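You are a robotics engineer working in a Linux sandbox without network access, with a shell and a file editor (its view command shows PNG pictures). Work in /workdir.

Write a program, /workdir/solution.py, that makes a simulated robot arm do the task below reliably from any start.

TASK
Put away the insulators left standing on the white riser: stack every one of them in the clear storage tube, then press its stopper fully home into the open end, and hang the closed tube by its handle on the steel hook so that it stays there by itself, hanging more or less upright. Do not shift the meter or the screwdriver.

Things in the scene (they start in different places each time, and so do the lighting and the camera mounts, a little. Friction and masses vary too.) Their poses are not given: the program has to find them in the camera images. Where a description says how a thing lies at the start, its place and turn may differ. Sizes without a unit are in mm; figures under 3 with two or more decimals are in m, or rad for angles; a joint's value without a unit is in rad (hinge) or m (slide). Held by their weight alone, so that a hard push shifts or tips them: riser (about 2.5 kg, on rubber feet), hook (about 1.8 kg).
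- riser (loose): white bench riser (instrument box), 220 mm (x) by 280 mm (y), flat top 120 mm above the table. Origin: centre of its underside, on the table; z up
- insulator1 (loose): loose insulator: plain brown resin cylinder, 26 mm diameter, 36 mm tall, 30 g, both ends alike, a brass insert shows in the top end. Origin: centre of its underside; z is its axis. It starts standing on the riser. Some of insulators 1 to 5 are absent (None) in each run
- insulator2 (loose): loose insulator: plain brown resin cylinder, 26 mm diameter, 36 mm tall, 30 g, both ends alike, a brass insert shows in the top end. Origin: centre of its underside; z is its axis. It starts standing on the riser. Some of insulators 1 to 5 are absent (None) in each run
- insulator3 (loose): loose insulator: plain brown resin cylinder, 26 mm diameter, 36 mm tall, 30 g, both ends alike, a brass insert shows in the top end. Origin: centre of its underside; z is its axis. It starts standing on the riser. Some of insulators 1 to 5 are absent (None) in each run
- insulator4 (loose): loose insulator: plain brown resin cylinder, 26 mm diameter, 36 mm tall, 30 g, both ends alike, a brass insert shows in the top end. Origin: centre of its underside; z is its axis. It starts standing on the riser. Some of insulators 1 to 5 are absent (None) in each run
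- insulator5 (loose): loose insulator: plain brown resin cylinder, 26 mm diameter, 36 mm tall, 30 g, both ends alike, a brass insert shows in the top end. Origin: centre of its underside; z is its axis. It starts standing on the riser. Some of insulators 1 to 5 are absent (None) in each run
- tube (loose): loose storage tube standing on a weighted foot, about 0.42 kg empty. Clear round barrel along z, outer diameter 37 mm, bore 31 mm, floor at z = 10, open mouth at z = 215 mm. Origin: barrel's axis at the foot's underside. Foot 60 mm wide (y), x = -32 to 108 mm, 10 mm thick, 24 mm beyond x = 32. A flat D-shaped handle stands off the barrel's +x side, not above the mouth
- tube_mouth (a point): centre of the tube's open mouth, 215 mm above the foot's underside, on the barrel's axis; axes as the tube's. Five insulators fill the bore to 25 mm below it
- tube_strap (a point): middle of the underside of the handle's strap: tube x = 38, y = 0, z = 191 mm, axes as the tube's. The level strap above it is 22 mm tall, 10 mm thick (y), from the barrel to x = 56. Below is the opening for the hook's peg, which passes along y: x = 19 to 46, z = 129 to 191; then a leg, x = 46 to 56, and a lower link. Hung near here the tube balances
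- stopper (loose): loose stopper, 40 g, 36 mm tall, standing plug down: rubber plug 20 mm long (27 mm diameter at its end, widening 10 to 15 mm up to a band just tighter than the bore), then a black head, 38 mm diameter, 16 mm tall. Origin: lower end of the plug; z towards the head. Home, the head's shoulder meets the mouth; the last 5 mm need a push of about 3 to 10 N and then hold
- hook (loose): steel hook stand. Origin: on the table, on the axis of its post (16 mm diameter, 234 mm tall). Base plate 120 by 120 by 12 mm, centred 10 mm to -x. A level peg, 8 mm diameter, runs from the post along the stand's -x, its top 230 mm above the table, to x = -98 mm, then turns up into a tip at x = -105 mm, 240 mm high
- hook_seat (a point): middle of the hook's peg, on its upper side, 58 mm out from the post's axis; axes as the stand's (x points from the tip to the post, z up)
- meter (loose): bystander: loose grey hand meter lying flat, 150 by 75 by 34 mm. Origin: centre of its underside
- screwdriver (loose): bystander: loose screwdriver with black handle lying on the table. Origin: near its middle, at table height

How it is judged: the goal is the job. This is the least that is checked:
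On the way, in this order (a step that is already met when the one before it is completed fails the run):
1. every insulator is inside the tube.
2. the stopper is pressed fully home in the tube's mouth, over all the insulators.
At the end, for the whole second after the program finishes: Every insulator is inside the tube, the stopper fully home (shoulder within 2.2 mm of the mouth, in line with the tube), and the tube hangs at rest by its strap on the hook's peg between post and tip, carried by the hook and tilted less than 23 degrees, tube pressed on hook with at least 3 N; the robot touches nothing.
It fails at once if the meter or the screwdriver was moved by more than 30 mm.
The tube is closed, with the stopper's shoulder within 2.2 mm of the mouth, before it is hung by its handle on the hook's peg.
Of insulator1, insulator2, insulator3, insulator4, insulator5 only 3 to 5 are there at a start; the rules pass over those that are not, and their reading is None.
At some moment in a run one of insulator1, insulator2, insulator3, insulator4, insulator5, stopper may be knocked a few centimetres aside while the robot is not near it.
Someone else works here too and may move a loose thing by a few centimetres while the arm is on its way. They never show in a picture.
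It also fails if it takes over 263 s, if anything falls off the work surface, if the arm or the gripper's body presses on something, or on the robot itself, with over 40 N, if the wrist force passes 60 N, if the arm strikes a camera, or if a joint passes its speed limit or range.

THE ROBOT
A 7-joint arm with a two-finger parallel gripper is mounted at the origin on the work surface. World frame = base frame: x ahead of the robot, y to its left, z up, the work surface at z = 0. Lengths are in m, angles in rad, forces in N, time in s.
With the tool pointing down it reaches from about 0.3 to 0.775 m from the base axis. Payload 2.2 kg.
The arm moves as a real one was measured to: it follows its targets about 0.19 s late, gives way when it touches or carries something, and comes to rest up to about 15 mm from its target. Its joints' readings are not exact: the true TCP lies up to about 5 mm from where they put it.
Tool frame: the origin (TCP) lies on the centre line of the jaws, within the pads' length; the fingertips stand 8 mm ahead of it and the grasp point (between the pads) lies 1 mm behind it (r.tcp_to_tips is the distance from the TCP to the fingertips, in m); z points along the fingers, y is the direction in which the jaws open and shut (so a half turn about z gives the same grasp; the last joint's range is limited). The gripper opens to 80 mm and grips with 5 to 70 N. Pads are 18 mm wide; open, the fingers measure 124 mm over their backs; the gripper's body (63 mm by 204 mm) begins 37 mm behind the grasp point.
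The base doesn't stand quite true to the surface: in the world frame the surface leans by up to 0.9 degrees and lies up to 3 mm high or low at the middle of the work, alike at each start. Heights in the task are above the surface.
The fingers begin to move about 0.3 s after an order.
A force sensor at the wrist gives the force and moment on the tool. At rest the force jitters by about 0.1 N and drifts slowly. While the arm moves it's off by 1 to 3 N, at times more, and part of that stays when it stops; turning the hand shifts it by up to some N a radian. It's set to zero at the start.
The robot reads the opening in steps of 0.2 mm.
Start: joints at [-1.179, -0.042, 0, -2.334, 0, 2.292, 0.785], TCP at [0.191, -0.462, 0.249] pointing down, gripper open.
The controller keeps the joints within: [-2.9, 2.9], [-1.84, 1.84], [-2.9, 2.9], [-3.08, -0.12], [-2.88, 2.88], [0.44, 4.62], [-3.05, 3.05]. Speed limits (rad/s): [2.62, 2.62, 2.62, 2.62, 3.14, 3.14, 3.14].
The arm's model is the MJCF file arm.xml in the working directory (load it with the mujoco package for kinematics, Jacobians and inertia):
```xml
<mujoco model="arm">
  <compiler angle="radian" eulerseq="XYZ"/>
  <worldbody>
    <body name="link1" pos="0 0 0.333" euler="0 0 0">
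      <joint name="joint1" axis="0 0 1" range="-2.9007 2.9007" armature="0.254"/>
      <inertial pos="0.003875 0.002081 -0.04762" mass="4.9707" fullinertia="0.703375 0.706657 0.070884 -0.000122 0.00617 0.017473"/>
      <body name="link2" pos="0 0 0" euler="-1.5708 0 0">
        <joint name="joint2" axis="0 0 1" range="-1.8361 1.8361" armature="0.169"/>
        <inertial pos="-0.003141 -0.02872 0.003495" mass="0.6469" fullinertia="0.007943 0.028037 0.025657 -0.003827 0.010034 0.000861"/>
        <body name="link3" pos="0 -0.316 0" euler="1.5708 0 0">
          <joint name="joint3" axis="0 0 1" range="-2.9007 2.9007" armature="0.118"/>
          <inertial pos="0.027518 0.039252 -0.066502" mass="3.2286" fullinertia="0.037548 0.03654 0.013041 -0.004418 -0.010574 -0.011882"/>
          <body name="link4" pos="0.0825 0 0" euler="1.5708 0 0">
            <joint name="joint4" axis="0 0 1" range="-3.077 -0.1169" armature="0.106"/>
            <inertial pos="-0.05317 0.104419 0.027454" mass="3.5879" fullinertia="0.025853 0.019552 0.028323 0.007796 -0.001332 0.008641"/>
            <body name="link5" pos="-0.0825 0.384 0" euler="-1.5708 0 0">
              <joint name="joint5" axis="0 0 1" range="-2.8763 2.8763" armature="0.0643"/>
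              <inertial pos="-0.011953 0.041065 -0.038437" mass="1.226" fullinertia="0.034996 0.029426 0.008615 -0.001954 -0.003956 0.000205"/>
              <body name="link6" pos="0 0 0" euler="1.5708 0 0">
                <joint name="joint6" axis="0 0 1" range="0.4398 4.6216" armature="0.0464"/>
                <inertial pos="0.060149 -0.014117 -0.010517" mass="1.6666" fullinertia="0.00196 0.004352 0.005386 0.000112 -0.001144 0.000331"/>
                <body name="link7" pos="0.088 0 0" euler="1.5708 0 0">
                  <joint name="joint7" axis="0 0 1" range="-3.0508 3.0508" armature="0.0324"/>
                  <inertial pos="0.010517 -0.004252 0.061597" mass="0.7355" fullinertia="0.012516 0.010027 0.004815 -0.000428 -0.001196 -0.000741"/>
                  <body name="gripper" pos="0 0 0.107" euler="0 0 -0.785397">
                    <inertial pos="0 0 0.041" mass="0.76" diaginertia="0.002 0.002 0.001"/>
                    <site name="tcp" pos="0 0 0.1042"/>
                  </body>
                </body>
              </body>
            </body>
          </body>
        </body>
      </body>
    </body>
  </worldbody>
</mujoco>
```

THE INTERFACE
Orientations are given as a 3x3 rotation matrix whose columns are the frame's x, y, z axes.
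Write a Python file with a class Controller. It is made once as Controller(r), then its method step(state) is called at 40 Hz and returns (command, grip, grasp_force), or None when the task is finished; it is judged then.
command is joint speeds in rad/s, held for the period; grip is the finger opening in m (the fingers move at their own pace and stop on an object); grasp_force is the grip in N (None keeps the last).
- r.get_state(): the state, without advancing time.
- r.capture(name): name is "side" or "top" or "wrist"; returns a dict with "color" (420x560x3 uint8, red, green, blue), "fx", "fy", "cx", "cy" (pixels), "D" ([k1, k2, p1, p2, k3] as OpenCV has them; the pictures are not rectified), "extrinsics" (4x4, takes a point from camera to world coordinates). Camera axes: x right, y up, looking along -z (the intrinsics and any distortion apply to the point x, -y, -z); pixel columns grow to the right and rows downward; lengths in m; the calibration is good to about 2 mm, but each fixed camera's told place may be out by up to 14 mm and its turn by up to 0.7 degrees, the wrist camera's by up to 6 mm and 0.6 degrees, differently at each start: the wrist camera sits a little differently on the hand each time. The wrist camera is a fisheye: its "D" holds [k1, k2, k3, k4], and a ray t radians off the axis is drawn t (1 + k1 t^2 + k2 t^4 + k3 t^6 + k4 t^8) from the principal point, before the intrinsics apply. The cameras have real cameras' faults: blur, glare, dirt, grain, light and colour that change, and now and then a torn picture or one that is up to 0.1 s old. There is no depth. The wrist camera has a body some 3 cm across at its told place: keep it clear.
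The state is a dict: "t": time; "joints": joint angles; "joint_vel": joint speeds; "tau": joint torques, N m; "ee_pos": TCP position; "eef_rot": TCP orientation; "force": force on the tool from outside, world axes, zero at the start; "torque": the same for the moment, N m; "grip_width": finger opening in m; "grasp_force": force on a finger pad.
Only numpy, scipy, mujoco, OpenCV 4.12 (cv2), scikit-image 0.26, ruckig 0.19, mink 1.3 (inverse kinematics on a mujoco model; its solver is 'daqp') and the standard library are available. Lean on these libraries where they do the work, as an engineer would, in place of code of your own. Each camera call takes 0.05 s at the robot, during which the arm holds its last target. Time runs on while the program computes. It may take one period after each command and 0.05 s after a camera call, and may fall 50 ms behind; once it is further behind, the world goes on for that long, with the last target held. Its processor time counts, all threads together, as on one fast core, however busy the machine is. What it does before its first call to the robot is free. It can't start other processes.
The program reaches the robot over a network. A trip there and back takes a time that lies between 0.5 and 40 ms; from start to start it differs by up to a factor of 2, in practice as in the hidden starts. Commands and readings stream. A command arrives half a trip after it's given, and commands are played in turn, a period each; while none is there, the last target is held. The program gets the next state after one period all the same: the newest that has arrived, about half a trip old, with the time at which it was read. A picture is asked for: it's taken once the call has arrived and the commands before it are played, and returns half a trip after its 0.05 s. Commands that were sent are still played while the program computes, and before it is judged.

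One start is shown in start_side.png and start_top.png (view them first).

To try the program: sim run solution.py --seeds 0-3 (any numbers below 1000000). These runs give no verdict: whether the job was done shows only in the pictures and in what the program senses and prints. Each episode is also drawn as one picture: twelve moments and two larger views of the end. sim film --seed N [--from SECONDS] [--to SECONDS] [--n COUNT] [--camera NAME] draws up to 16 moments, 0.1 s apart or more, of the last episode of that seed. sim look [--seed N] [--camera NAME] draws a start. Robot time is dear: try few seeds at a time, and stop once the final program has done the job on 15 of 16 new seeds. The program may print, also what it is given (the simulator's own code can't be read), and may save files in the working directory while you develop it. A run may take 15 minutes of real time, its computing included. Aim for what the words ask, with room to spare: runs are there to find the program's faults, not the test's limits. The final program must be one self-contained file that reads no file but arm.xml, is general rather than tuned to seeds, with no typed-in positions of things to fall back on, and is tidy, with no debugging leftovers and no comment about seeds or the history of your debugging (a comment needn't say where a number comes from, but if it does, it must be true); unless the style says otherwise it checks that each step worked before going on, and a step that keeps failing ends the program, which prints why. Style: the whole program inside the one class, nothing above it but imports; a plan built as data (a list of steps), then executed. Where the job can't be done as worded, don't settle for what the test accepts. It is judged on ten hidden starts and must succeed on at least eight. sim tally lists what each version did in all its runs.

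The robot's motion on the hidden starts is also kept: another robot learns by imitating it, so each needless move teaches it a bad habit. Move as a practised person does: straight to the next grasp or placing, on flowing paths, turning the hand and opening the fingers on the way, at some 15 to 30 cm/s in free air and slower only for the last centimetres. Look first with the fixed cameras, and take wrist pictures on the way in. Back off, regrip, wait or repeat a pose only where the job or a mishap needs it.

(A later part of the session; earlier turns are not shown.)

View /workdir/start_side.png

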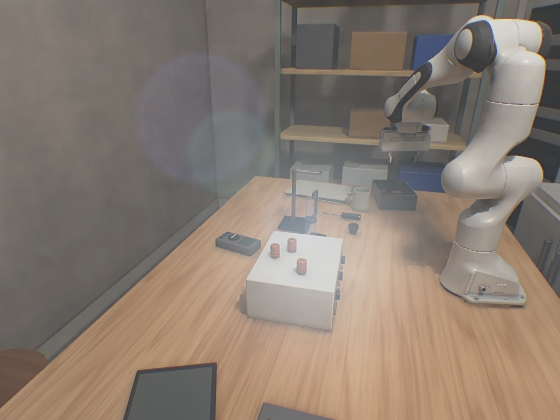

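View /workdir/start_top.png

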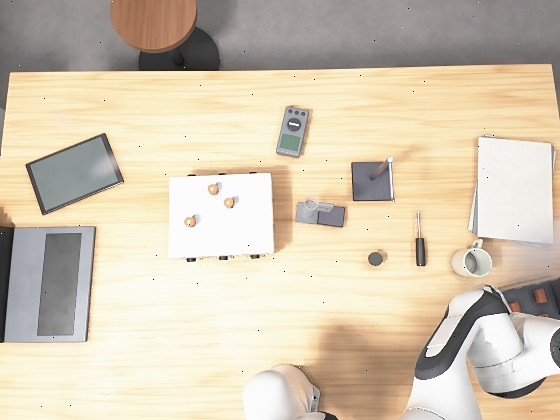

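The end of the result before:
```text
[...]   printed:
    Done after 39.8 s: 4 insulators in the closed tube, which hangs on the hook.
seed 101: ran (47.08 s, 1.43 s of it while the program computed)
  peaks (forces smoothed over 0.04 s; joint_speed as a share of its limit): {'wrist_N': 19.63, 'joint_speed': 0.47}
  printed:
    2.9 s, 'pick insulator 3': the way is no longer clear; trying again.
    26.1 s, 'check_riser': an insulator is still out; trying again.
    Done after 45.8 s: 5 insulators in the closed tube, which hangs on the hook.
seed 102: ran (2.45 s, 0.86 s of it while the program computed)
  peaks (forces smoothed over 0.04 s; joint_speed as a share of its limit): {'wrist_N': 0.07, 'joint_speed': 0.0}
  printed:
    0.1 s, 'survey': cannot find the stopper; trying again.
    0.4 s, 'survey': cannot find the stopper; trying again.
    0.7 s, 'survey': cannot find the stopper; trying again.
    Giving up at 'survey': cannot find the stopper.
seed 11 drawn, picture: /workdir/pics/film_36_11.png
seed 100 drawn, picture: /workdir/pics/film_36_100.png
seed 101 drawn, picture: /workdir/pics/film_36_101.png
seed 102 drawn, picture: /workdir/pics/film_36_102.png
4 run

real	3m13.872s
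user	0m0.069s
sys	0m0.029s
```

```bash
cd /workdir && cat dev/probe.py; sim look --seed 102 --camera top;  sim look --seed 101 --camera top
```

View /workdir/pics/film_36_102.png

View /workdir/pics/film_36_101.png

```text
import numpy as np, pickle, time, os
class Controller:
    def __init__(s,r):
        s.r=r

        st=r.get_state()
        d={n:[r.capture(n) for i in range(2)] for n in ('side','top','wrist')}
        i=0
        while os.path.exists(f'dev/probe{i}.pkl'): i+=1
        pickle.dump((st,d),open(f'dev/probe{i}.pkl','wb'))
    def step(s,st): return None
picture: /workdir/pics/look_4.png
picture: /workdir/pics/look_5.png
```

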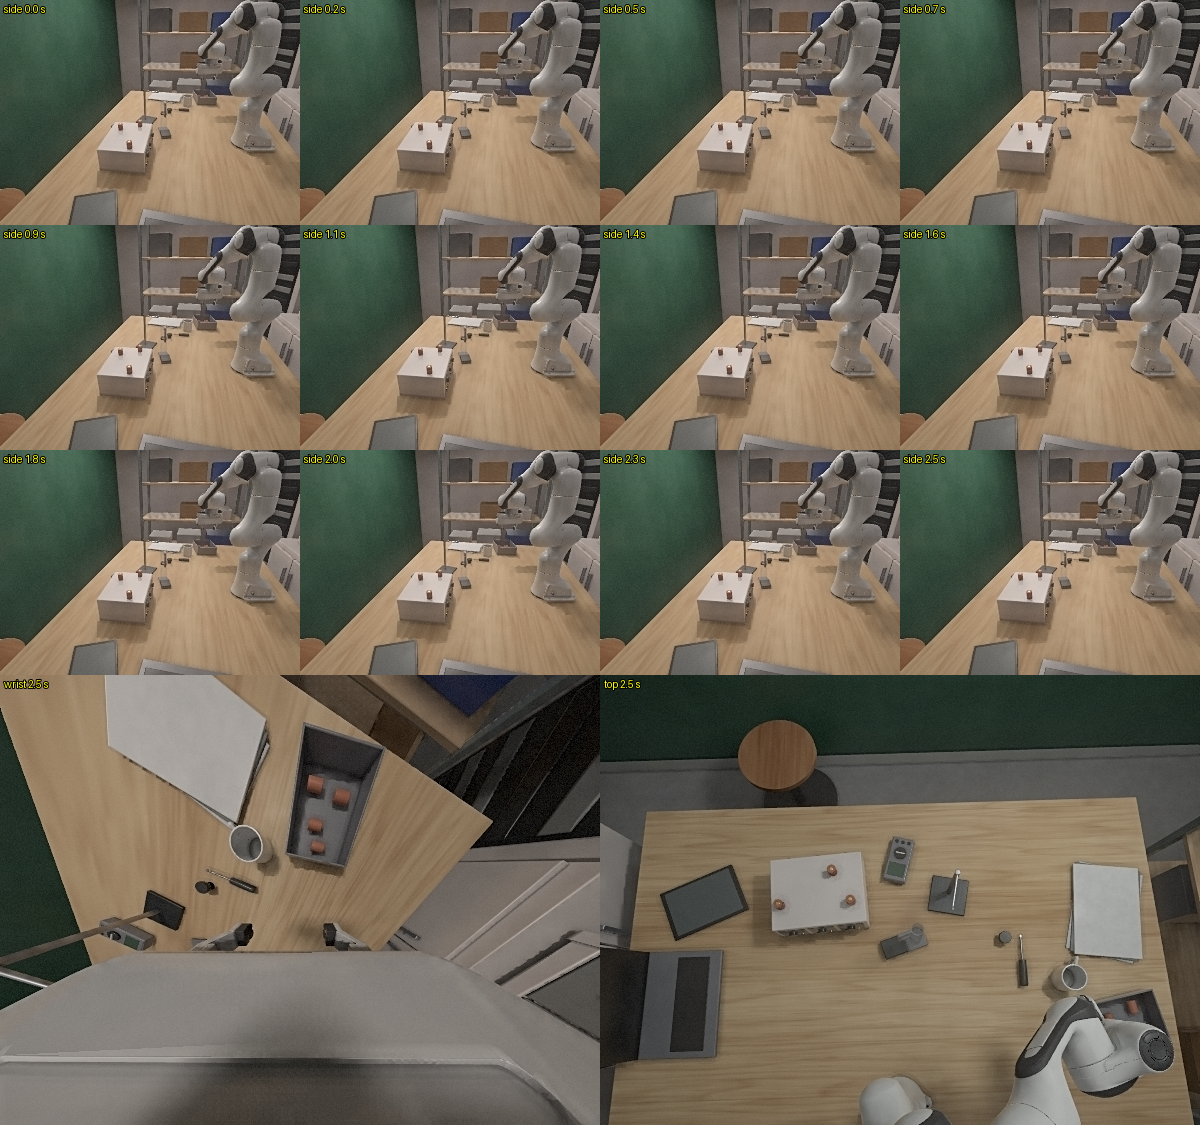

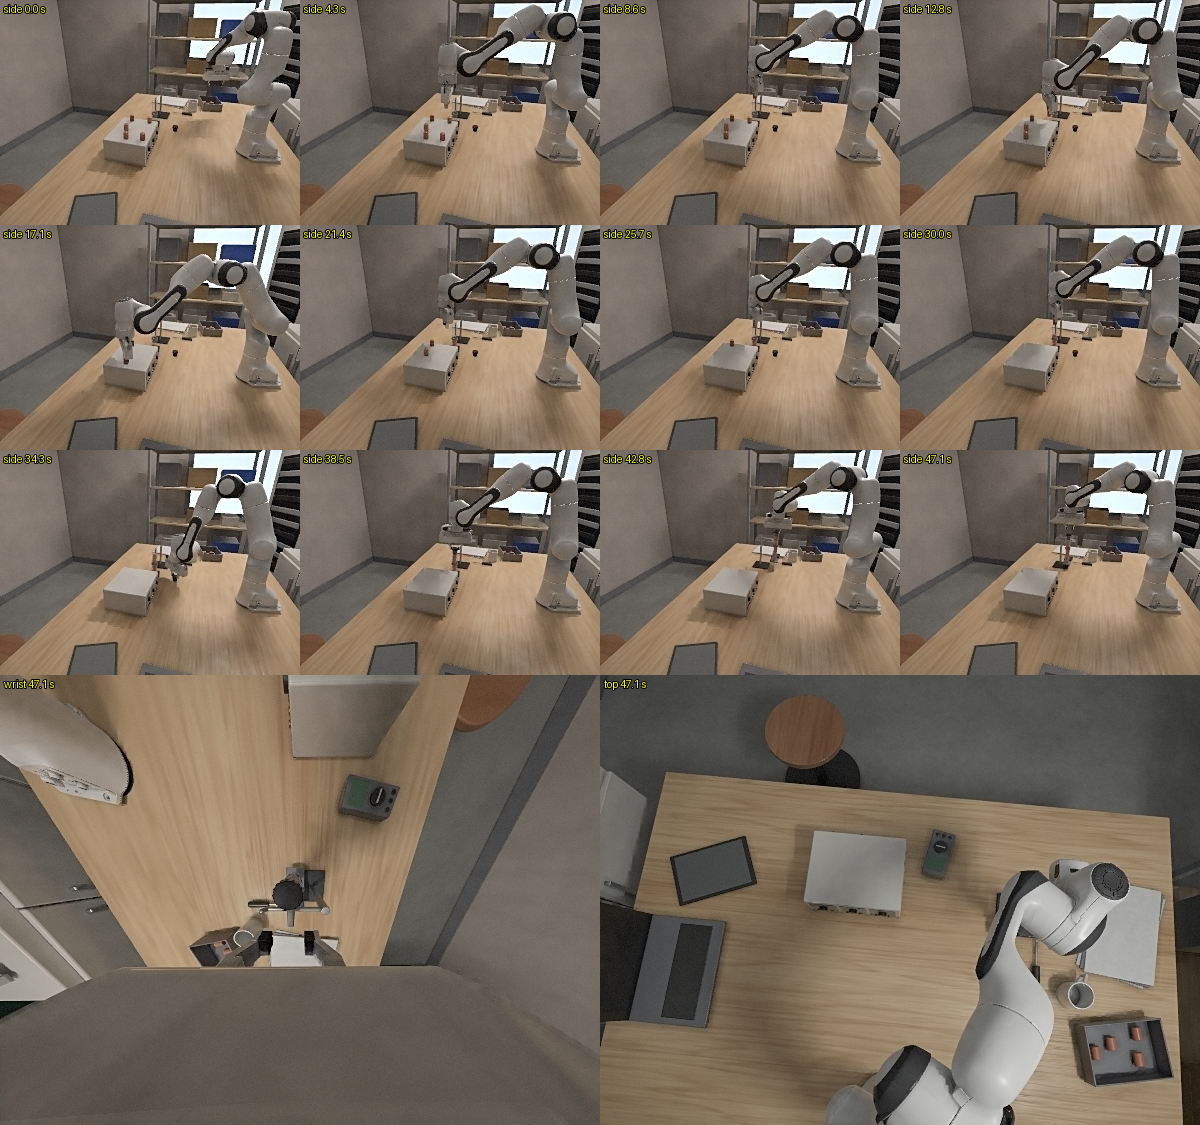

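```bash
cd /workdir && cat > dev/probe2.py <<'E'
import numpy as np, pickle, time, os
class Controller:
    def __init__(s,r):
        st=r.get_state()
        d={n:[r.capture(n) for i in range(k)] for n,k in (('top',3),('wrist',1))}
        pickle.dump((st,d),open(f'dev/new_{time.time_ns()}.pkl','wb'))
    def step(s,st): return None
E
time sim run dev/probe2.py --seeds 101,102,200-229 | tail -2; i=14; for f in dev/new_*.pkl; do mv $f dev/probe$i.pkl; i=$((i+1)); done; echo $i; OMP_NUM_THREADS=1 python dev/off.py $(seq 14 45) | cut -c1-150
```

```text
  peaks (forces smoothed over 0.04 s; joint_speed as a share of its limit): {'wrist_N': 0.07, 'joint_speed': 0.0}
32 run
46
14 None 0.82 ris:0.81 hoo:0.74 met:0.74 tub:0.64 sto:0.88 ins:0.85 ins:0.80 ins:0.77 ins:0.79 ins:0.84 pad:0.79 [ 3.33 -0.73  0.65] -0.0
15 cannot find the stopper 0.67 ris:0.78 hoo:0.74 met:0.64 tub:0.52 [0. 0. 0.] 0.0
16 None 1.27 ris:0.75 hoo:0.65 met:0.55 tub:0.57 sto:0.85 ins:0.90 ins:0.83 ins:0.86 pad:0.76 [-0.02  0.95 -3.29] -0.03
17 None 1.07 ris:0.92 hoo:0.66 met:0.75 tub:0.54 sto:0.88 ins:0.81 ins:0.78 ins:0.81 pad:0.80 [ 1.71  0.85 -3.36] -0.01
18 None 1.17 ris:0.77 hoo:0.63 met:0.65 tub:0.44 sto:0.89 ins:0.88 ins:0.91 ins:0.85 ins:0.88 ins:0.81 pad:0.89 [ 4.95  2.03 -2.55] -0.14
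19 None 0.97 ris:0.81 hoo:0.77 met:0.35 tub:0.59 sto:0.91 ins:0.82 ins:0.82 ins:0.88 pad:0.81 [ 2.01 -1.39 -5.33] -0.14
20 None 0.91 ris:0.66 hoo:0.73 met:0.74 tub:0.54 sto:0.93 ins:0.89 ins:0.81 ins:0.72 ins:0.73 pad:0.79 [ 1.72  0.88 -2.93] 0.0
21 cannot find the tube 0.72 ris:0.63 hoo:0.66 met:0.61 [0. 0. 0.] 0.0
22 None 1.15 ris:0.69 hoo:0.68 met:0.55 tub:0.53 sto:0.92 ins:0.88 ins:0.88 ins:0.81 ins:0.88 pad:0.82 [-0.96  0.11 -3.39] -0.03
23 None 1.01 ris:0.87 hoo:0.65 met:0.64 tub:0.48 sto:0.85 ins:0.81 ins:0.90 ins:0.79 pad:0.79 [-3.84  3.02 -0.94] -0.11
24 None 0.85 ris:0.73 hoo:0.75 met:0.66 tub:0.54 sto:0.92 ins:0.91 ins:0.83 ins:0.90 ins:0.91 pad:0.81 [-1.59 -2.4   2.64] -0.14
25 None 1.07 ris:0.78 hoo:0.70 met:0.57 tub:0.60 sto:0.90 ins:0.90 ins:0.92 ins:0.92 ins:0.93 ins:0.87 pad:0.82 [0.85 0.92 1.84] -0.11
26 None 1.19 ris:0.86 hoo:0.66 met:0.61 tub:0.44 sto:0.78 ins:0.87 ins:0.81 ins:0.83 ins:0.85 ins:0.87 pad:0.80 [ 4.34 -3.71 -0.71] -0.03
27 cannot find the tube 0.77 ris:0.77 hoo:0.55 [0. 0. 0.] 0.0
28 None 0.78 ris:0.82 hoo:0.73 met:0.70 tub:0.50 sto:0.92 ins:0.82 ins:0.89 ins:0.81 ins:0.85 ins:0.81 pad:0.81 [6.02 2.59 0.38] -0.06
29 None 0.93 ris:0.55 hoo:0.72 met:0.52 tub:0.42 sto:0.82 ins:0.91 ins:0.91 ins:0.89 ins:0.87 pad:0.84 [ 2.31 -0.98  0.09] -0.05
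30 None 1.03 ris:0.94 hoo:0.66 met:0.60 tub:0.59 sto:0.84 ins:0.79 ins:0.85 ins:0.81 pad:0.83 [-0.74 -1.38 -2.64] -0.0
31 cannot find the tube 0.52 ris:0.76 hoo:0.75 met:0.74 [0. 0. 0.] 0.0
32 None 0.73 ris:0.85 hoo:0.74 met:0.34 tub:0.34 sto:0.86 ins:0.89 ins:0.87 ins:0.87 ins:0.87 ins:0.88 pad:0.79 [-1.94 -3.49 -4.62] -0.12
33 None 0.94 ris:0.93 hoo:0.48 met:0.62 tub:0.47 sto:0.85 ins:0.93 ins:0.88 ins:0.91 ins:0.82 pad:0.80 [ 2.44 -2.25 -2.69] -0.02
34 None 0.99 ris:0.89 hoo:0.64 met:0.47 tub:0.49 sto:0.88 ins:0.81 ins:0.82 ins:0.84 ins:0.82 pad:0.80 [ 0.85 -2.86 -3.19] -0.02
35 None 1.03 ris:0.93 hoo:0.67 met:0.60 tub:0.41 sto:0.77 ins:0.87 ins:0.87 ins:0.86 ins:0.93 pad:0.81 [ 0.32 -1.51  0.59] 0.02
36 None 0.98 ris:0.78 hoo:0.69 met:0.49 tub:0.50 sto:0.83 ins:0.76 ins:0.80 ins:0.80 ins:0.82 ins:0.77 pad:0.83 [ 0.43  3.75 -3.05] 0.0
37 None 0.8 ris:0.75 hoo:0.66 met:0.66 tub:0.54 sto:0.86 ins:0.89 ins:0.85 ins:0.86 pad:0.77 [-2.08  0.82 -0.9 ] -0.07
38 None 1.14 ris:0.79 hoo:0.69 met:0.60 tub:0.56 sto:0.88 ins:0.85 ins:0.83 ins:0.90 ins:0.86 ins:0.86 pad:0.81 [ 4.17 -3.39  1.29] -0.04
39 None 0.85 ris:0.78 hoo:0.71 met:0.50 tub:0.45 sto:0.90 ins:0.82 ins:0.83 ins:0.85 ins:0.88 pad:0.81 [ 4.16 -1.32 -3.61] -0.09
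40 None 1.15 ris:0.89 hoo:0.78 met:0.73 tub:0.55 sto:0.92 ins:0.89 ins:0.82 ins:0.90 ins:0.90 pad:0.80 [ 3.99 -4.36 -1.03] -0.13
41 None 1.22 ris:0.87 hoo:0.55 met:0.56 tub:0.48 sto:0.90 ins:0.91 ins:0.91 ins:0.90 ins:0.90 pad:0.76 [ 3.51 -3.92  0.73] 0.01
42 None 0.75 ris:0.83 hoo:0.78 met:0.47 tub:0.35 sto:0.88 ins:0.87 ins:0.84 ins:0.89 ins:0.81 ins:0.88 pad:0.77 [ 3.63  0.05 -3.47] -0.0
43 None 0.84 ris:0.76 hoo:0.72 met:0.74 tub:0.54 sto:0.86 ins:0.86 ins:0.87 ins:0.88 ins:0.89 pad:0.78 [ 2.12 -2.54 -0.91] -0.08
44 None 1.08 ris:0.92 hoo:0.65 met:0.54 tub:0.56 sto:0.76 ins:0.87 ins:0.85 ins:0.88 pad:0.73 [-3.26  2.37  2.15] -0.03
45 None 1.21 ris:0.86 hoo:0.68 met:0.54 tub:0.52 sto:0.89 ins:0.83 ins:0.85 ins:0.82 ins:0.84 pad:0.84 [ 3.85 -3.86 -1.29] -0.14

real	1m31.194s
user	0m0.064s
sys	0m0.004s
```

```bash
cd /workdir && cat > dev/sv.py <<'E'
from rp import *
L=[]
for i in map(int,sys.argv[1:]):
    st,d=pickle.load(open(f'dev/probe{i}.pkl','rb')); c=Controller(R(st,d)); res=drain(c.survey()); pic=c.photo('top')
    im=overlay(c,pic,3)[270:870,540:1290].copy(); cv2.putText(im,f'{i} {res}',(5,20),0,.7,(255,255,255),2); L.append(im)
sheet(L,2 if len(L)<5 else 3)
E
OMP_NUM_THREADS=1 python dev/sv.py 15 21 27 31 32 42 29 35 33
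```

View /workdir/dev/T.png

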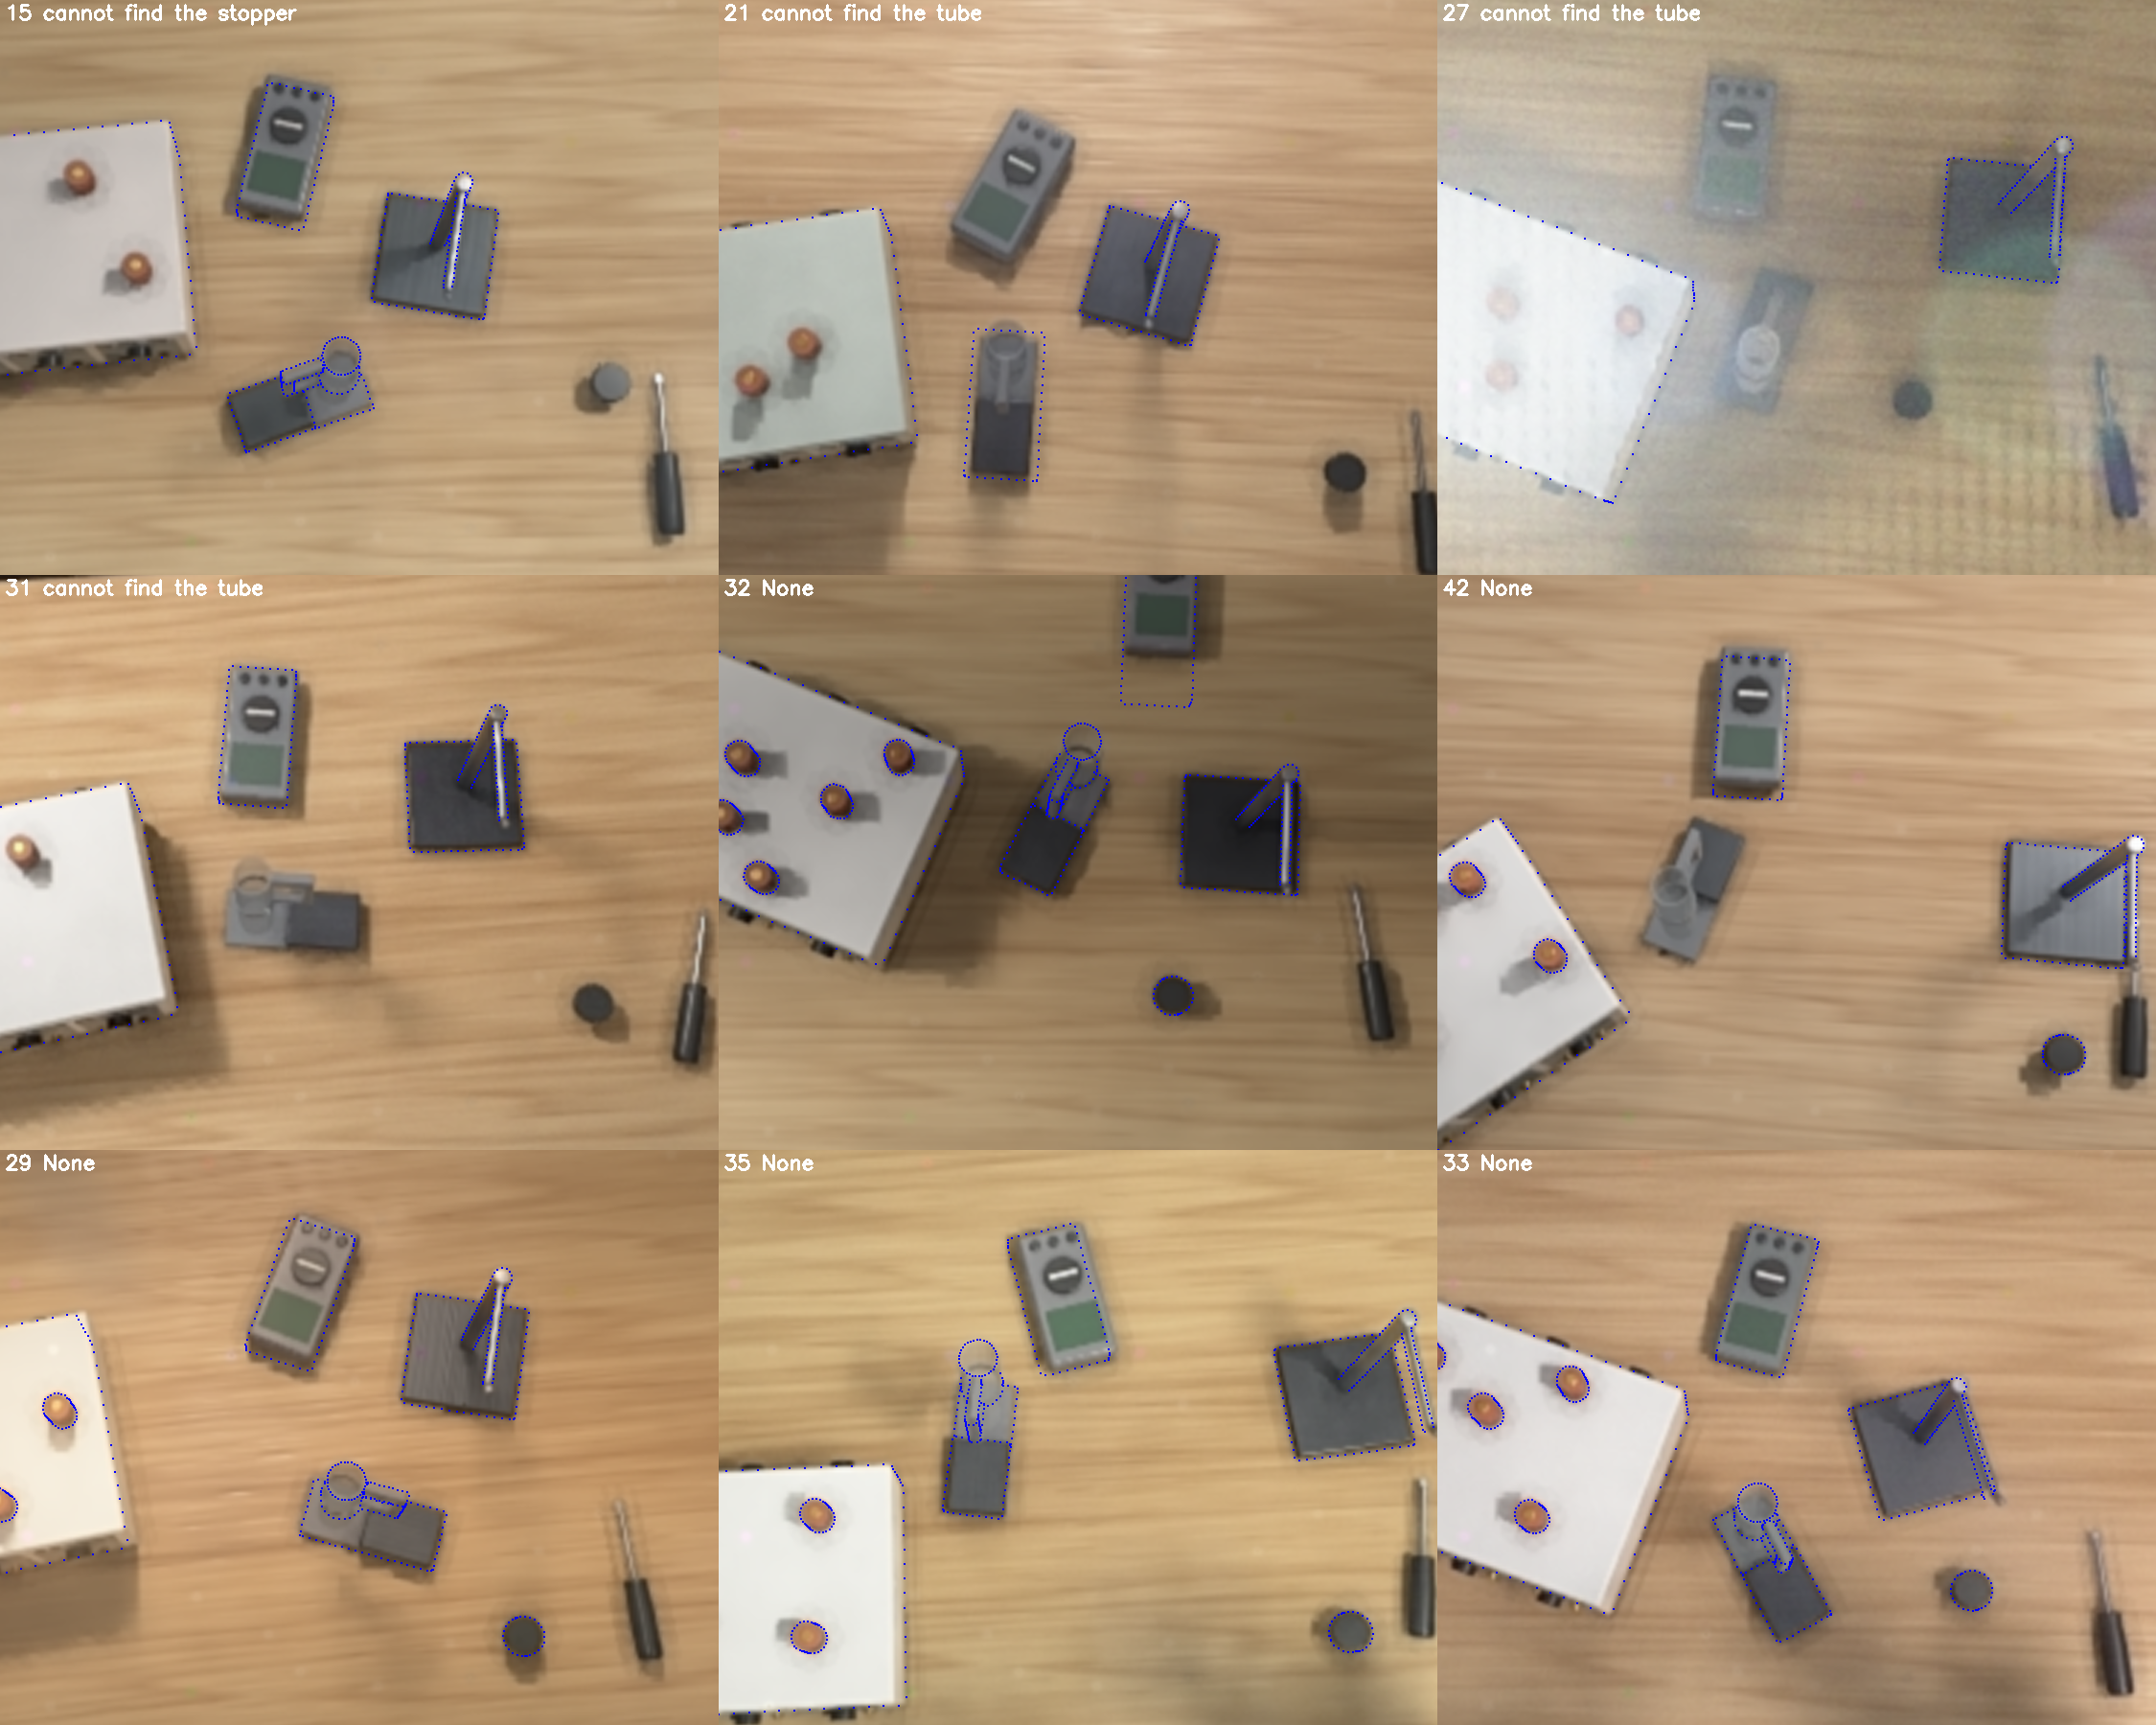

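```bash
cd /workdir && cat > dev/gv.py <<'E'
from rp import *
L=[]
for i in map(int,sys.argv[1:]):
    st,d=pickle.load(open(f'dev/probe{i}.pkl','rb')); c=Controller(R(st,d)); pic=c.photo('top')
    l=np.log(pic.image+15); g=l@np.float32([-1,0,1]); g=g-np.median(g[90:290,180:430])
    im=cv2.resize(np.dstack([np.clip(g*400+50,0,255)]*3).astype(np.uint8)[70:300,100:470],None,fx=1.7,fy=1.7); cv2.putText(im,f'{i}',(5,20),0,.7,(255,0,0),2); L.append(im)
sheet(L,3)
E
OMP_NUM_THREADS=1 python dev/gv.py 15 21 27 31 32 42 29 35 33 11 8 9
```

View /workdir/dev/T.png

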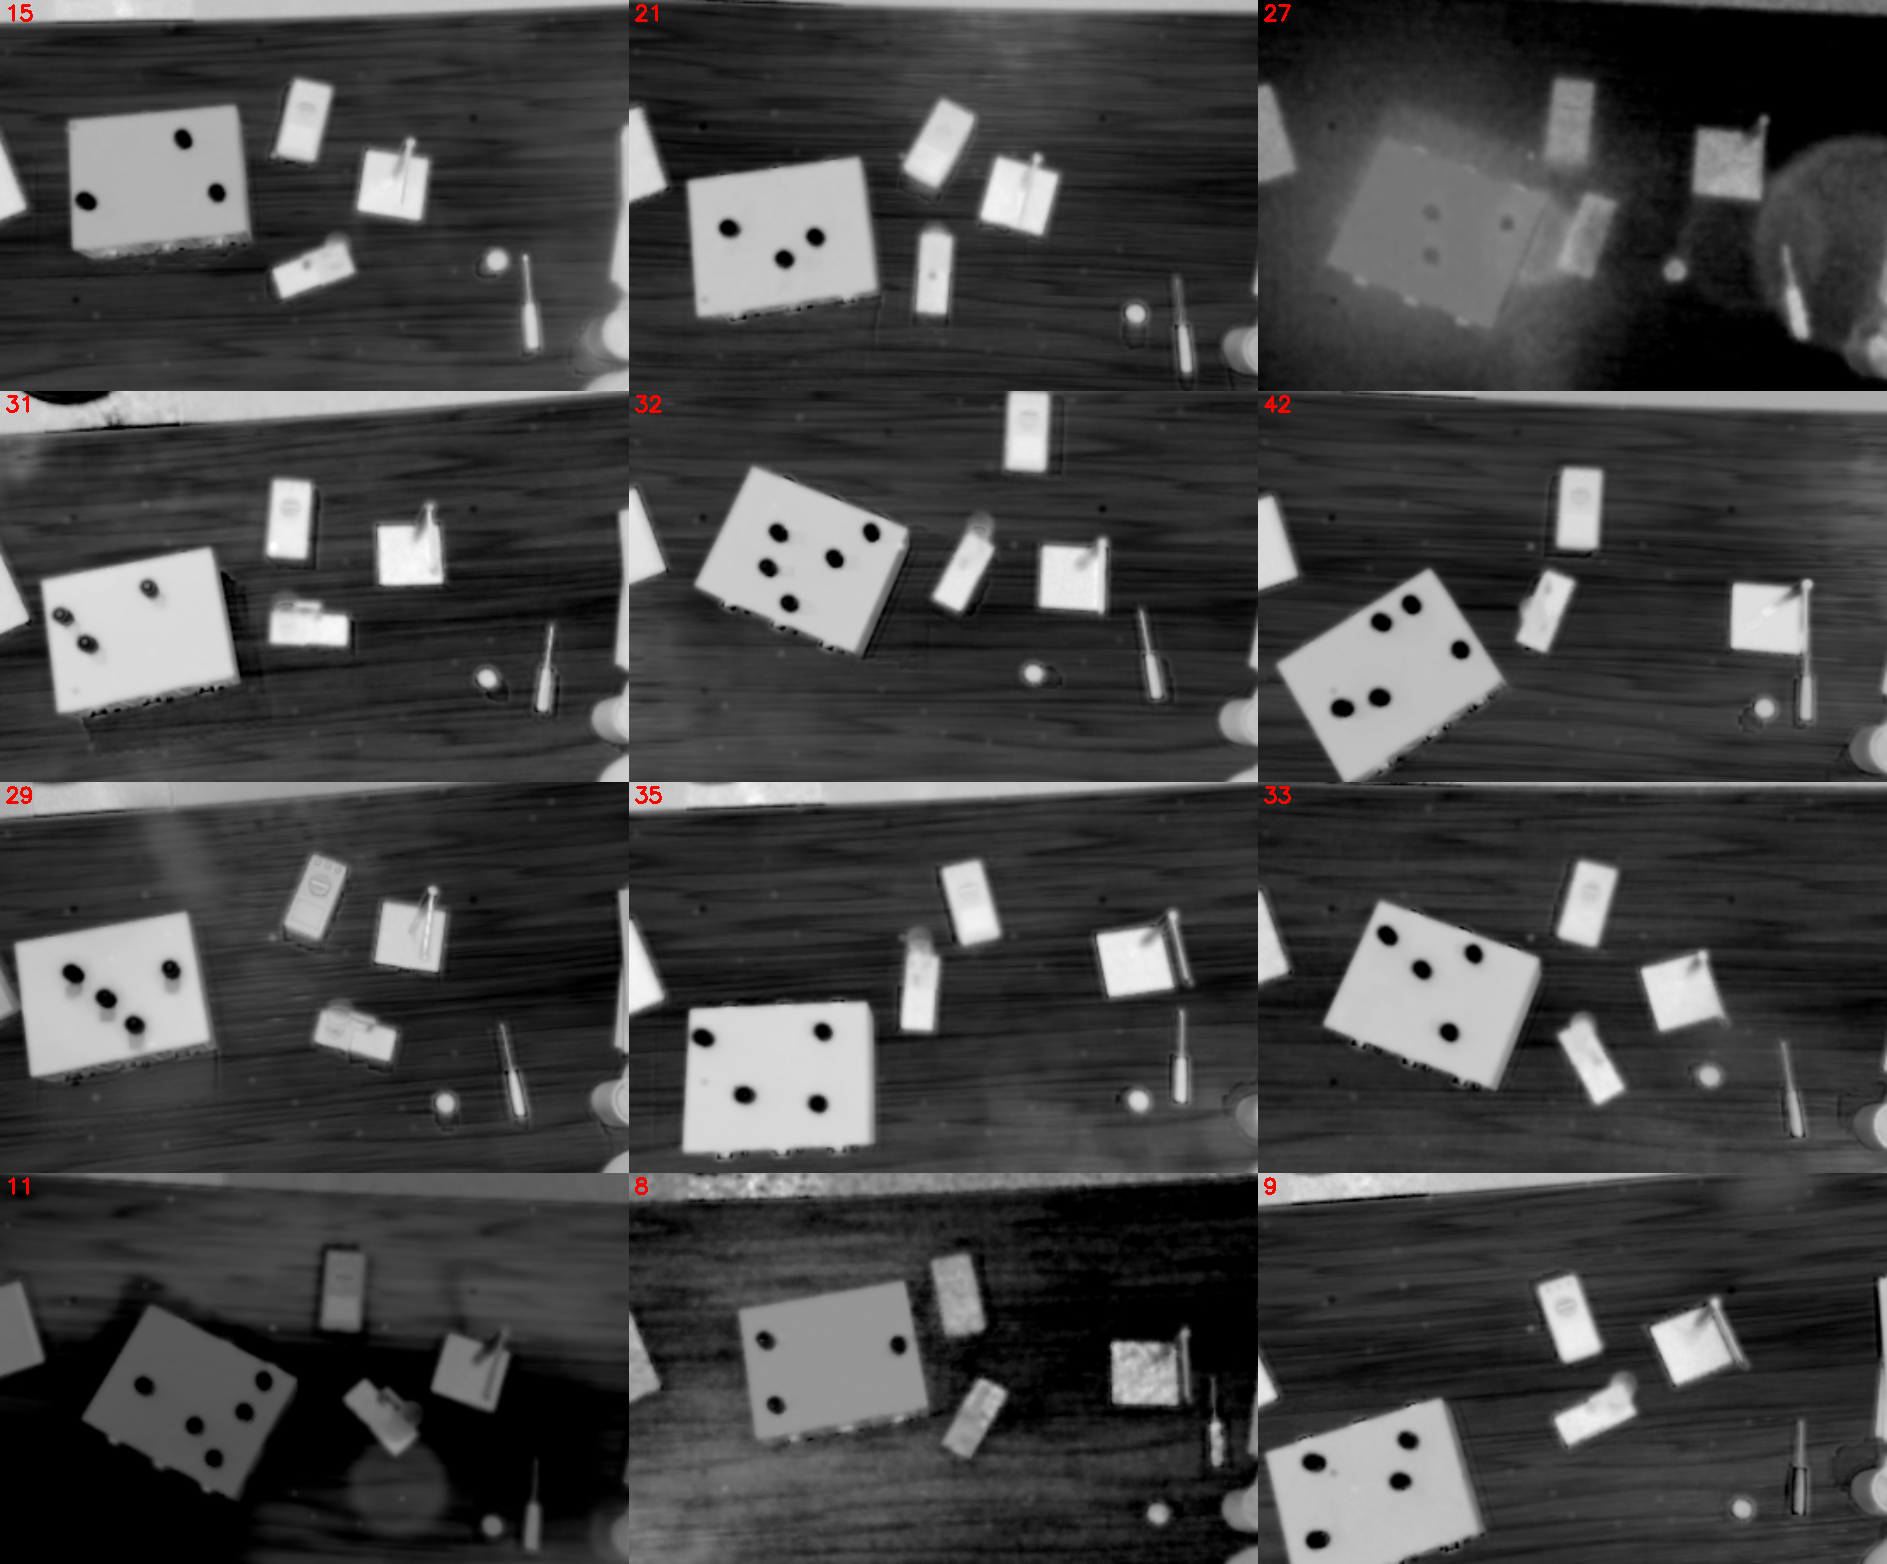

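```bash
cd /workdir && cp solution.py dev/v9.py && cat > /tmp/e.py <<'E'
import sys; sys.path.insert(0,'dev')
import edit
from edit import *
a=edit.s.index('    # The plainest face'); b=edit.s.index('    # Grasps: height')
edit.s=edit.s[:a]+'''    # The plainest face of each thing from above: its size, middle along x, height, and the number
    # of ways round in which it looks the same.
    FACES = {
        "riser": SimpleNamespace(size=(0.22, 0.28), middle=0.0, height=0.12, ways=1),
        "hook": SimpleNamespace(size=(0.12, 0.12), middle=-0.01, height=0.012, ways=4),
        "meter": SimpleNamespace(size=(0.15, 0.075), middle=0.0, height=0.025, ways=1),
        "tube": SimpleNamespace(size=(0.14, 0.06), middle=0.038, height=0.018, ways=2),
        "stopper": SimpleNamespace(size=(0.038, 0.038), middle=0.0, height=0.03, ways=1),
    }

    # Mixes of the logarithms of red, green and blue in which things stand out but shadows do not.
    GREY_ON_WOOD = (-1.0, 0.0, 1.0)
    RED_ON_WHITE = (1.0, -1.0, 0.0)
    RED_ON_WOOD = (1.0, -1.6, 0.6)

'''+edit.s[b:]
meth('best_view','''
    @staticmethod
    def tinted(picture, mix):
        """The picture redrawn in one mix of its colours."""
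        if mix not in picture.tints:
            tint = cv2.transform(cv2.log(picture.image + 10), 700 * np.array([mix]))
            picture.tints[mix] = cv2.cvtColor(tint, cv2.COLOR_GRAY2RGB)
        return SimpleNamespace(**{**vars(picture), "image": picture.tints[mix], "tensor": None})

    def best_view(self, picture, kind, p):
        """The picture itself, or its redness for an insulator that is down on the brown table."""
        fallen = kind.endswith("insulator") and p[2] < self.RISER_TOP / 2
        return self.tinted(picture, self.RED_ON_WOOD) if fallen else picture
''')
rep('tensor=None, redness=None)','tensor=None, tints={})')
meth('from_above','''
    def from_above(self, picture, height):
        """Places on a grid over the arm's reach, and how grey the picture is at each."""
        x, y = np.meshgrid(np.arange(0.15, 0.95, self.CELL), np.arange(-0.7, 0.7, self.CELL))
        colour = self.sample(picture.image, self.project(picture, np.dstack([x, y, 0 * x + height])))
        return np.c_[x.ravel(), y.ravel()], np.log(colour + 10) @ np.float32(self.GREY_ON_WOOD)
''')
rep('''(np.abs(np.linalg.norm(places, axis=1) - 0.55) < 0.27) & (places[:, 0] > 0.25)''','''(np.linalg.norm(places, axis=1) < 0.87) & (places[:, 0] > 0.25)''')
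meth('find','''
    def find(self, picture, name):
        """Looks for a thing anywhere within reach in a top picture, and adds it if it is there."""
        face, solids = self.FACES[name], self.solids(picture)
        places, grey = self.from_above(picture, face.height)
        yaws = [0.0] if name == "stopper" else np.arange(0, np.pi / (1 + (face.ways == 4)), 0.13)
        stencils = [self.stencil(face.size, yaw, name == "stopper") for yaw in yaws]
        grey = np.pad(grey, len(stencils[0]) // 2, mode="edge")
        scores = np.array([cv2.matchTemplate(grey, stencil, cv2.TM_CCORR).ravel() for stencil in stencils])
        score, found = np.where(self.vacant(places), scores.max(0), -np.inf), []
        view, sigma = self.tinted(picture, self.GREY_ON_WOOD), [0.008, 0.008, 0.002, 0.002, 0.002, 0.1]
        for i in self.peaks(places, score, 6, 0.05):
            R, p = self.stand(*places[i], yaws[scores[:, i].argmax()])
            base = self.align(view, self.shapes[f"{name} base"], R, p - face.middle * R[:, 0], sigma, solids)
            if not base or base.quality < 0.5 or base.share < 0.5:
                continue
            for R, p in self.lookalikes(name, base.R, base.p):
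                match = self.fit(picture, name, R, p, solids)
                if match:
                    match.bq=base.quality; match.sc=score[i]
                    found.append((self.evidence(base) + self.likelihood(picture, name, match), match))
        self.dbg=found
        if not found:
            return False
        best = max(found, key=lambda pair: pair[0])[1]
        self.add_thing(name, name, *best.p[:2], np.arctan2(best.R[1, 0], best.R[0, 0]))
        return self.absorb(picture, name, best)
''')
meth('find_clutter','''
    def find_clutter(self, picture):
        """Notes whatever is not the colour of the table: it is best kept out from under the hand."""
        places, grey = self.from_above(picture, 0.02)
        grey = cv2.blur(grey, (3, 3)).ravel()
        self.clutter = places[grey > 0.4 * np.median(grey[self.vacant(places)])]
''')
rep('''        shapes = {kind: self.make_shape(prisms) for kind, prisms in parts.items()}
''','''        parts |= {f"{name} base": parts[name][:2 if name == "tube" else 1] for name in self.FACES}
        shapes = {kind: self.make_shape(prisms) for kind, prisms in parts.items()}
''')
save()
E
python /tmp/e.py; cat > dev/sv2.py <<'E'
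from rp import *
out={}
for i in map(int,sys.argv[1:]):
    st,d=pickle.load(open(f'dev/probe{i}.pkl','rb')); c=Controller(R(st,d)); pic=c.photo('top'); s=f'{i:2d}'; t=time.process_time()
    for n in c.FACES:
        ok=c.find(pic,n); F=sorted(c.dbg,key=lambda f:-f[0])
        if not F: s+=f' |{n[:3]} NONE'; continue
        b=F[0]; mid=lambda m:m.p+c.FACES[n].middle*m.R[:,0]
        o=[f for f in F if np.linalg.norm(mid(f[1])-mid(b[1]))>.03]
        s+=f' |{n[:3]} {b[0]:3.0f} b{b[1].bq:.2f} q{b[1].quality:.2f}'+(f' vs {o[0][0]:3.0f} b{o[0][1].bq:.2f} q{o[0][1].quality:.2f}' if o else ' '*19)
    c.find_insulators(pic); print(s,len(c.insulators()),round(time.process_time()-t,2))
E
cat > dev/par.sh <<'E'
export OMP_NUM_THREADS=1; cd /workdir; N=$(ls dev/probe*.pkl | wc -l)
for k in 0 1 2 3; do python dev/$1 $(seq $k 4 $((N-1))) > /tmp/p$k.txt 2>&1 & done; wait; cat /tmp/p[0-3].txt | sort -n
E
bash dev/par.sh sv2.py
```

```text
                              ~~~~~~~~~~~^^^^^^
                 ~~~~~~~~~~~~~~^^^^^^^^^^^^^^^^^^^^^^^^^^^^^^^^^^^^^^
           ~~~~~~~~~^^^^^^^^^
    R, p = self.pose("riser")
    c.find_insulators(pic); print(s,len(c.insulators()),round(time.process_time()-t,2))
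    for place in self.red_spots(picture, support, 3 if fallen else 8):
    return self.stand(*self.x[self.things[name].index])
    ~~~~~~~~~~~~~~~~~^^^^^
  File "/workdir/dev/sv2.py", line 11, in <module>
  File "/workdir/solution.py", line 1046, in pose
  File "/workdir/solution.py", line 1603, in find_insulators
  File "/workdir/solution.py", line 1617, in red_spots
 0 |ris 310 b0.73 q0.69 vs  90 b0.55 q0.36 |hoo 266 b0.89 q0.78 vs  87 b0.59 q0.30 |met 166 b0.81 q0.57                    |tub  97 b0.68 q0.39                    |sto  46 b0.75 q0.90                    5 1.05
KeyError: 'riser'
Traceback (most recent call last):
10 |ris 437 b0.87 q0.91 vs  82 b0.55 q0.34 |hoo 249 b0.89 q0.72 vs  67 b0.51 q0.29 |met 169 b0.80 q0.62 vs  93 b0.64 q0.55 |tub 116 b0.63 q0.51 vs  17 b0.52 q0.20 |sto  46 b0.79 q0.88                    3 0.81
11 |ris 409 b0.84 q0.88 vs 132 b0.53 q0.45 |hoo 263 b0.83 q0.80                    |met 165 b0.85 q0.56 vs  96 b0.63 q0.59 |tub 163 b0.74 q0.66 vs  21 b0.50 q0.25 |sto  49 b0.75 q0.91                    5 0.92
12 |ris 399 b0.87 q0.80 vs  56 b0.55 q0.24 |hoo 251 b0.84 q0.76 vs  79 b0.54 q0.38 |met 145 b0.70 q0.50 vs  94 b0.64 q0.54 |tub 120 b0.79 q0.43 vs  22 b0.52 q0.22 |sto  40 b0.58 q0.93                    4 1.08
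13 |ris 338 b0.64 q0.88                    |hoo 198 b0.75 q0.72 vs  79 b0.55 q0.38 |met 164 b0.71 q0.68 vs  88 b0.58 q0.56 |tub 110 b0.69 q0.46 vs  36 b0.51 q0.28 |sto  37 b0.58 q0.84                    3 0.95
14 |ris 372 b0.79 q0.81 vs  90 b0.52 q0.38 |hoo 265 b0.88 q0.74 vs  90 b0.50 q0.43 |met 178 b0.72 q0.73 vs  99 b0.64 q0.58 |tub 157 b0.67 q0.64 vs  30 b0.51 q0.22 |sto  45 b0.75 q0.88                    5 0.89
15 |ris 384 b0.87 q0.78 vs  84 b0.53 q0.35 |hoo 239 b0.90 q0.72 vs  79 b0.51 q0.40 |met 166 b0.78 q0.61 vs  92 b0.65 q0.54 |tub 116 b0.61 q0.52 vs  14 b0.51 q0.20 |sto  39 b0.86 q0.57                    3 1.06
16 |ris 401 b0.93 q0.76 vs 173 b0.53 q0.47 |hoo 224 b0.87 q0.65 vs  83 b0.63 q0.27 |met 174 b0.90 q0.58 vs  89 b0.63 q0.52 |tub 144 b0.78 q0.57 vs  29 b0.51 q0.29 |sto  38 b0.64 q0.85                    3 0.97
17 |ris 447 b0.88 q0.92 vs 110 b0.56 q0.40 |hoo 205 b0.63 q0.77 vs  67 b0.51 q0.36 |met 188 b0.82 q0.75 vs  98 b0.65 q0.58 |tub 142 b0.76 q0.52 vs  47 b0.56 q0.33 |sto  41 b0.66 q0.87                    3 0.95
18 |ris 392 b0.84 q0.76 vs 121 b0.59 q0.42 |hoo 207 b0.89 q0.62 vs  85 b0.55 q0.39 |met 173 b0.80 q0.64 vs  97 b0.64 q0.51 |tub 122 b0.63 q0.52 vs  45 b0.54 q0.28 |sto  43 b0.68 q0.89                    5 1.01
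19 |ris 388 b0.85 q0.80                    |hoo  67 b0.51 q0.44 vs  25 b0.51 q0.15 |met 159 b0.77 q0.54 vs  35 b0.51 q0.28 |tub 160 b0.71 q0.61 vs  24 b0.53 q0.20 |sto  42 b0.61 q0.91                    3 0.9
20 |ris 315 b0.73 q0.68                    |hoo 248 b0.86 q0.72 vs  69 b0.52 q0.36 |met 166 b0.75 q0.74 vs  95 b0.65 q0.52 |tub 114 b0.59 q0.52 vs  31 b0.50 q0.24 |sto  41 b0.57 q0.93                    4 1.07
21 |ris 347 b0.87 q0.65 vs 107 b0.54 q0.41 |hoo 226 b0.91 q0.66 vs  47 b0.52 q0.22 |met 168 b0.79 q0.68 vs 108 b0.64 q0.63 |tub 147 b0.71 q0.57                    |sto  48 b0.68 q0.92                    3 0.99
22 |ris 356 b0.88 q0.69                    |hoo 238 b0.88 q0.68 vs  81 b0.51 q0.40 |met 165 b0.85 q0.55 vs 104 b0.72 q0.57 |tub 147 b0.78 q0.51 vs  41 b0.56 q0.32 |sto  50 b0.80 q0.92                    4 1.1
23 |ris 391 b0.78 q0.86                    |hoo 219 b0.88 q0.62 vs  28 b0.51 q0.16 |met 157 b0.82 q0.63 vs  92 b0.63 q0.52 |tub 112 b0.74 q0.47 vs  15 b0.52 q0.23 |sto  45 b0.83 q0.85                    3 0.96
24 |ris 401 b0.90 q0.74                    |hoo 214 b0.84 q0.75 vs  77 b0.56 q0.33 |met 181 b0.82 q0.66 vs 102 b0.65 q0.56 |tub 133 b0.68 q0.56 vs  40 b0.53 q0.33 |sto  39 b0.55 q0.92                    4 1.09
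25 |ris 406 b0.89 q0.79 vs  91 b0.50 q0.39 |hoo 247 b0.88 q0.69 vs  80 b0.50 q0.41 |met 142 b0.76 q0.48 vs  88 b0.53 q0.64 |tub 145 b0.74 q0.60 vs  21 b0.53 q0.26 |sto  43 b0.62 q0.90                    5 1.0
26 |ris 416 b0.84 q0.87 vs  55 b0.55 q0.23 |hoo 230 b0.93 q0.65 vs  67 b0.50 q0.28 |met 164 b0.90 q0.55 vs  83 b0.62 q0.50 |tub 114 b0.82 q0.40                    |sto  42 b0.69 q0.79                    5 1.03
28 |ris 422 b0.91 q0.82 vs 119 b0.53 q0.46 |hoo 271 b0.92 q0.73 vs  78 b0.50 q0.39 |met 173 b0.69 q0.70 vs  86 b0.64 q0.50 |tub 124 b0.68 q0.49                    |sto  41 b0.63 q0.92 vs  16 b0.72 q0.00 5 0.92
29 |ris 338 b0.81 q0.69                    |hoo 242 b0.87 q0.71 vs  28 b0.50 q0.17 |met 182 b0.76 q0.74 vs  35 b0.50 q0.27 |tub 114 b0.71 q0.45 vs  31 b0.81 q0.26 |sto  39 b0.65 q0.82                    4 0.93
30 |ris 467 b0.88 q0.94                    |hoo 244 b0.86 q0.72 vs  93 b0.65 q0.29 |met 166 b0.77 q0.62 vs  96 b0.65 q0.57 |tub 154 b0.72 q0.60 vs  34 b0.52 q0.24 |sto  44 b0.78 q0.84                    3 1.04
32 |ris 394 b0.82 q0.85 vs 114 b0.52 q0.44 |hoo 250 b0.88 q0.73 vs  84 b0.51 q0.41 |met 142 b0.67 q0.54 vs  93 b0.64 q0.55 |tub  92 b0.74 q0.34                    |sto  40 b0.67 q0.86 vs  17 b0.70 q0.00 5 1.0
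33 |ris 471 b0.91 q0.93                    |hoo 186 b0.88 q0.59 vs  80 b0.51 q0.40 |met 161 b0.75 q0.62 vs  98 b0.66 q0.55 |tub 142 b0.87 q0.48 vs  29 b0.51 q0.22 |sto  42 b0.69 q0.85 vs  18 b0.71 q0.00 4 1.01
34 |ris 353 b0.65 q0.89 vs  77 b0.52 q0.35 |hoo 216 b0.85 q0.64                    |met 140 b0.77 q0.56 vs  85 b0.58 q0.57 |tub 112 b0.66 q0.49                    |sto  41 b0.66 q0.88                    4 0.93
36 |ris 377 b0.82 q0.78 vs  78 b0.50 q0.33 |hoo 237 b0.86 q0.69 vs  73 b0.51 q0.39 |met 150 b0.79 q0.46 vs  90 b0.64 q0.55 |tub 132 b0.80 q0.50 vs  36 b0.56 q0.22 |sto  43 b0.76 q0.83                    5 1.15
37 |ris 361 b0.79 q0.75 vs  87 b0.55 q0.35 |hoo 231 b0.90 q0.66 vs  57 b0.51 q0.25 |met 168 b0.74 q0.65 vs  97 b0.56 q0.42 |tub 131 b0.65 q0.54 vs  26 b0.51 q0.22 |sto  43 b0.67 q0.86                    3 0.97
38 |ris 403 b0.87 q0.79 vs  74 b0.51 q0.34 |hoo 226 b0.83 q0.68 vs  71 b0.52 q0.37 |met 149 b0.73 q0.59 vs  93 b0.65 q0.51 |tub 135 b0.80 q0.56 vs  12 b0.53 q0.21 |sto  44 b0.66 q0.88                    5 1.13
40 |ris 415 b0.80 q0.89 vs  88 b0.51 q0.40 |hoo 251 b0.83 q0.78 vs  56 b0.51 q0.24 |met 184 b0.76 q0.74 vs  86 b0.62 q0.52 |tub 128 b0.68 q0.55 vs  22 b0.51 q0.22 |sto  42 b0.61 q0.92                    4 1.1
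41 |ris 438 b0.90 q0.87 vs  48 b0.51 q0.25 |hoo 204 b0.76 q0.67 vs  31 b0.51 q0.18 |met 165 b0.81 q0.54 vs  79 b0.63 q0.46 |tub 113 b0.71 q0.46                    |sto  42 b0.56 q0.90                    3 1.06
42 |ris 390 b0.78 q0.82                    |hoo 200 b0.78 q0.69 vs  77 b0.50 q0.40 |met 169 b0.82 q0.62 vs  83 b0.64 q0.51 |tub 143 b0.66 q0.64                    |sto  42 b0.62 q0.88                    5 0.75
44 |ris 432 b0.83 q0.92                    |hoo 182 b0.82 q0.61 vs  80 b0.51 q0.40 |met 168 b0.83 q0.65 vs  89 b0.73 q0.44 |tub 144 b0.77 q0.56                    |sto  47 b0.91 q0.76                    3 0.86
45 |ris 386 b0.80 q0.86                    |hoo 219 b0.89 q0.68 vs  73 b0.51 q0.31 |met 164 b0.83 q0.56 vs  91 b0.63 q0.55 |tub 114 b0.65 q0.49 vs  26 b0.51 q0.23 |sto  42 b0.68 q0.89                    4 1.08
```

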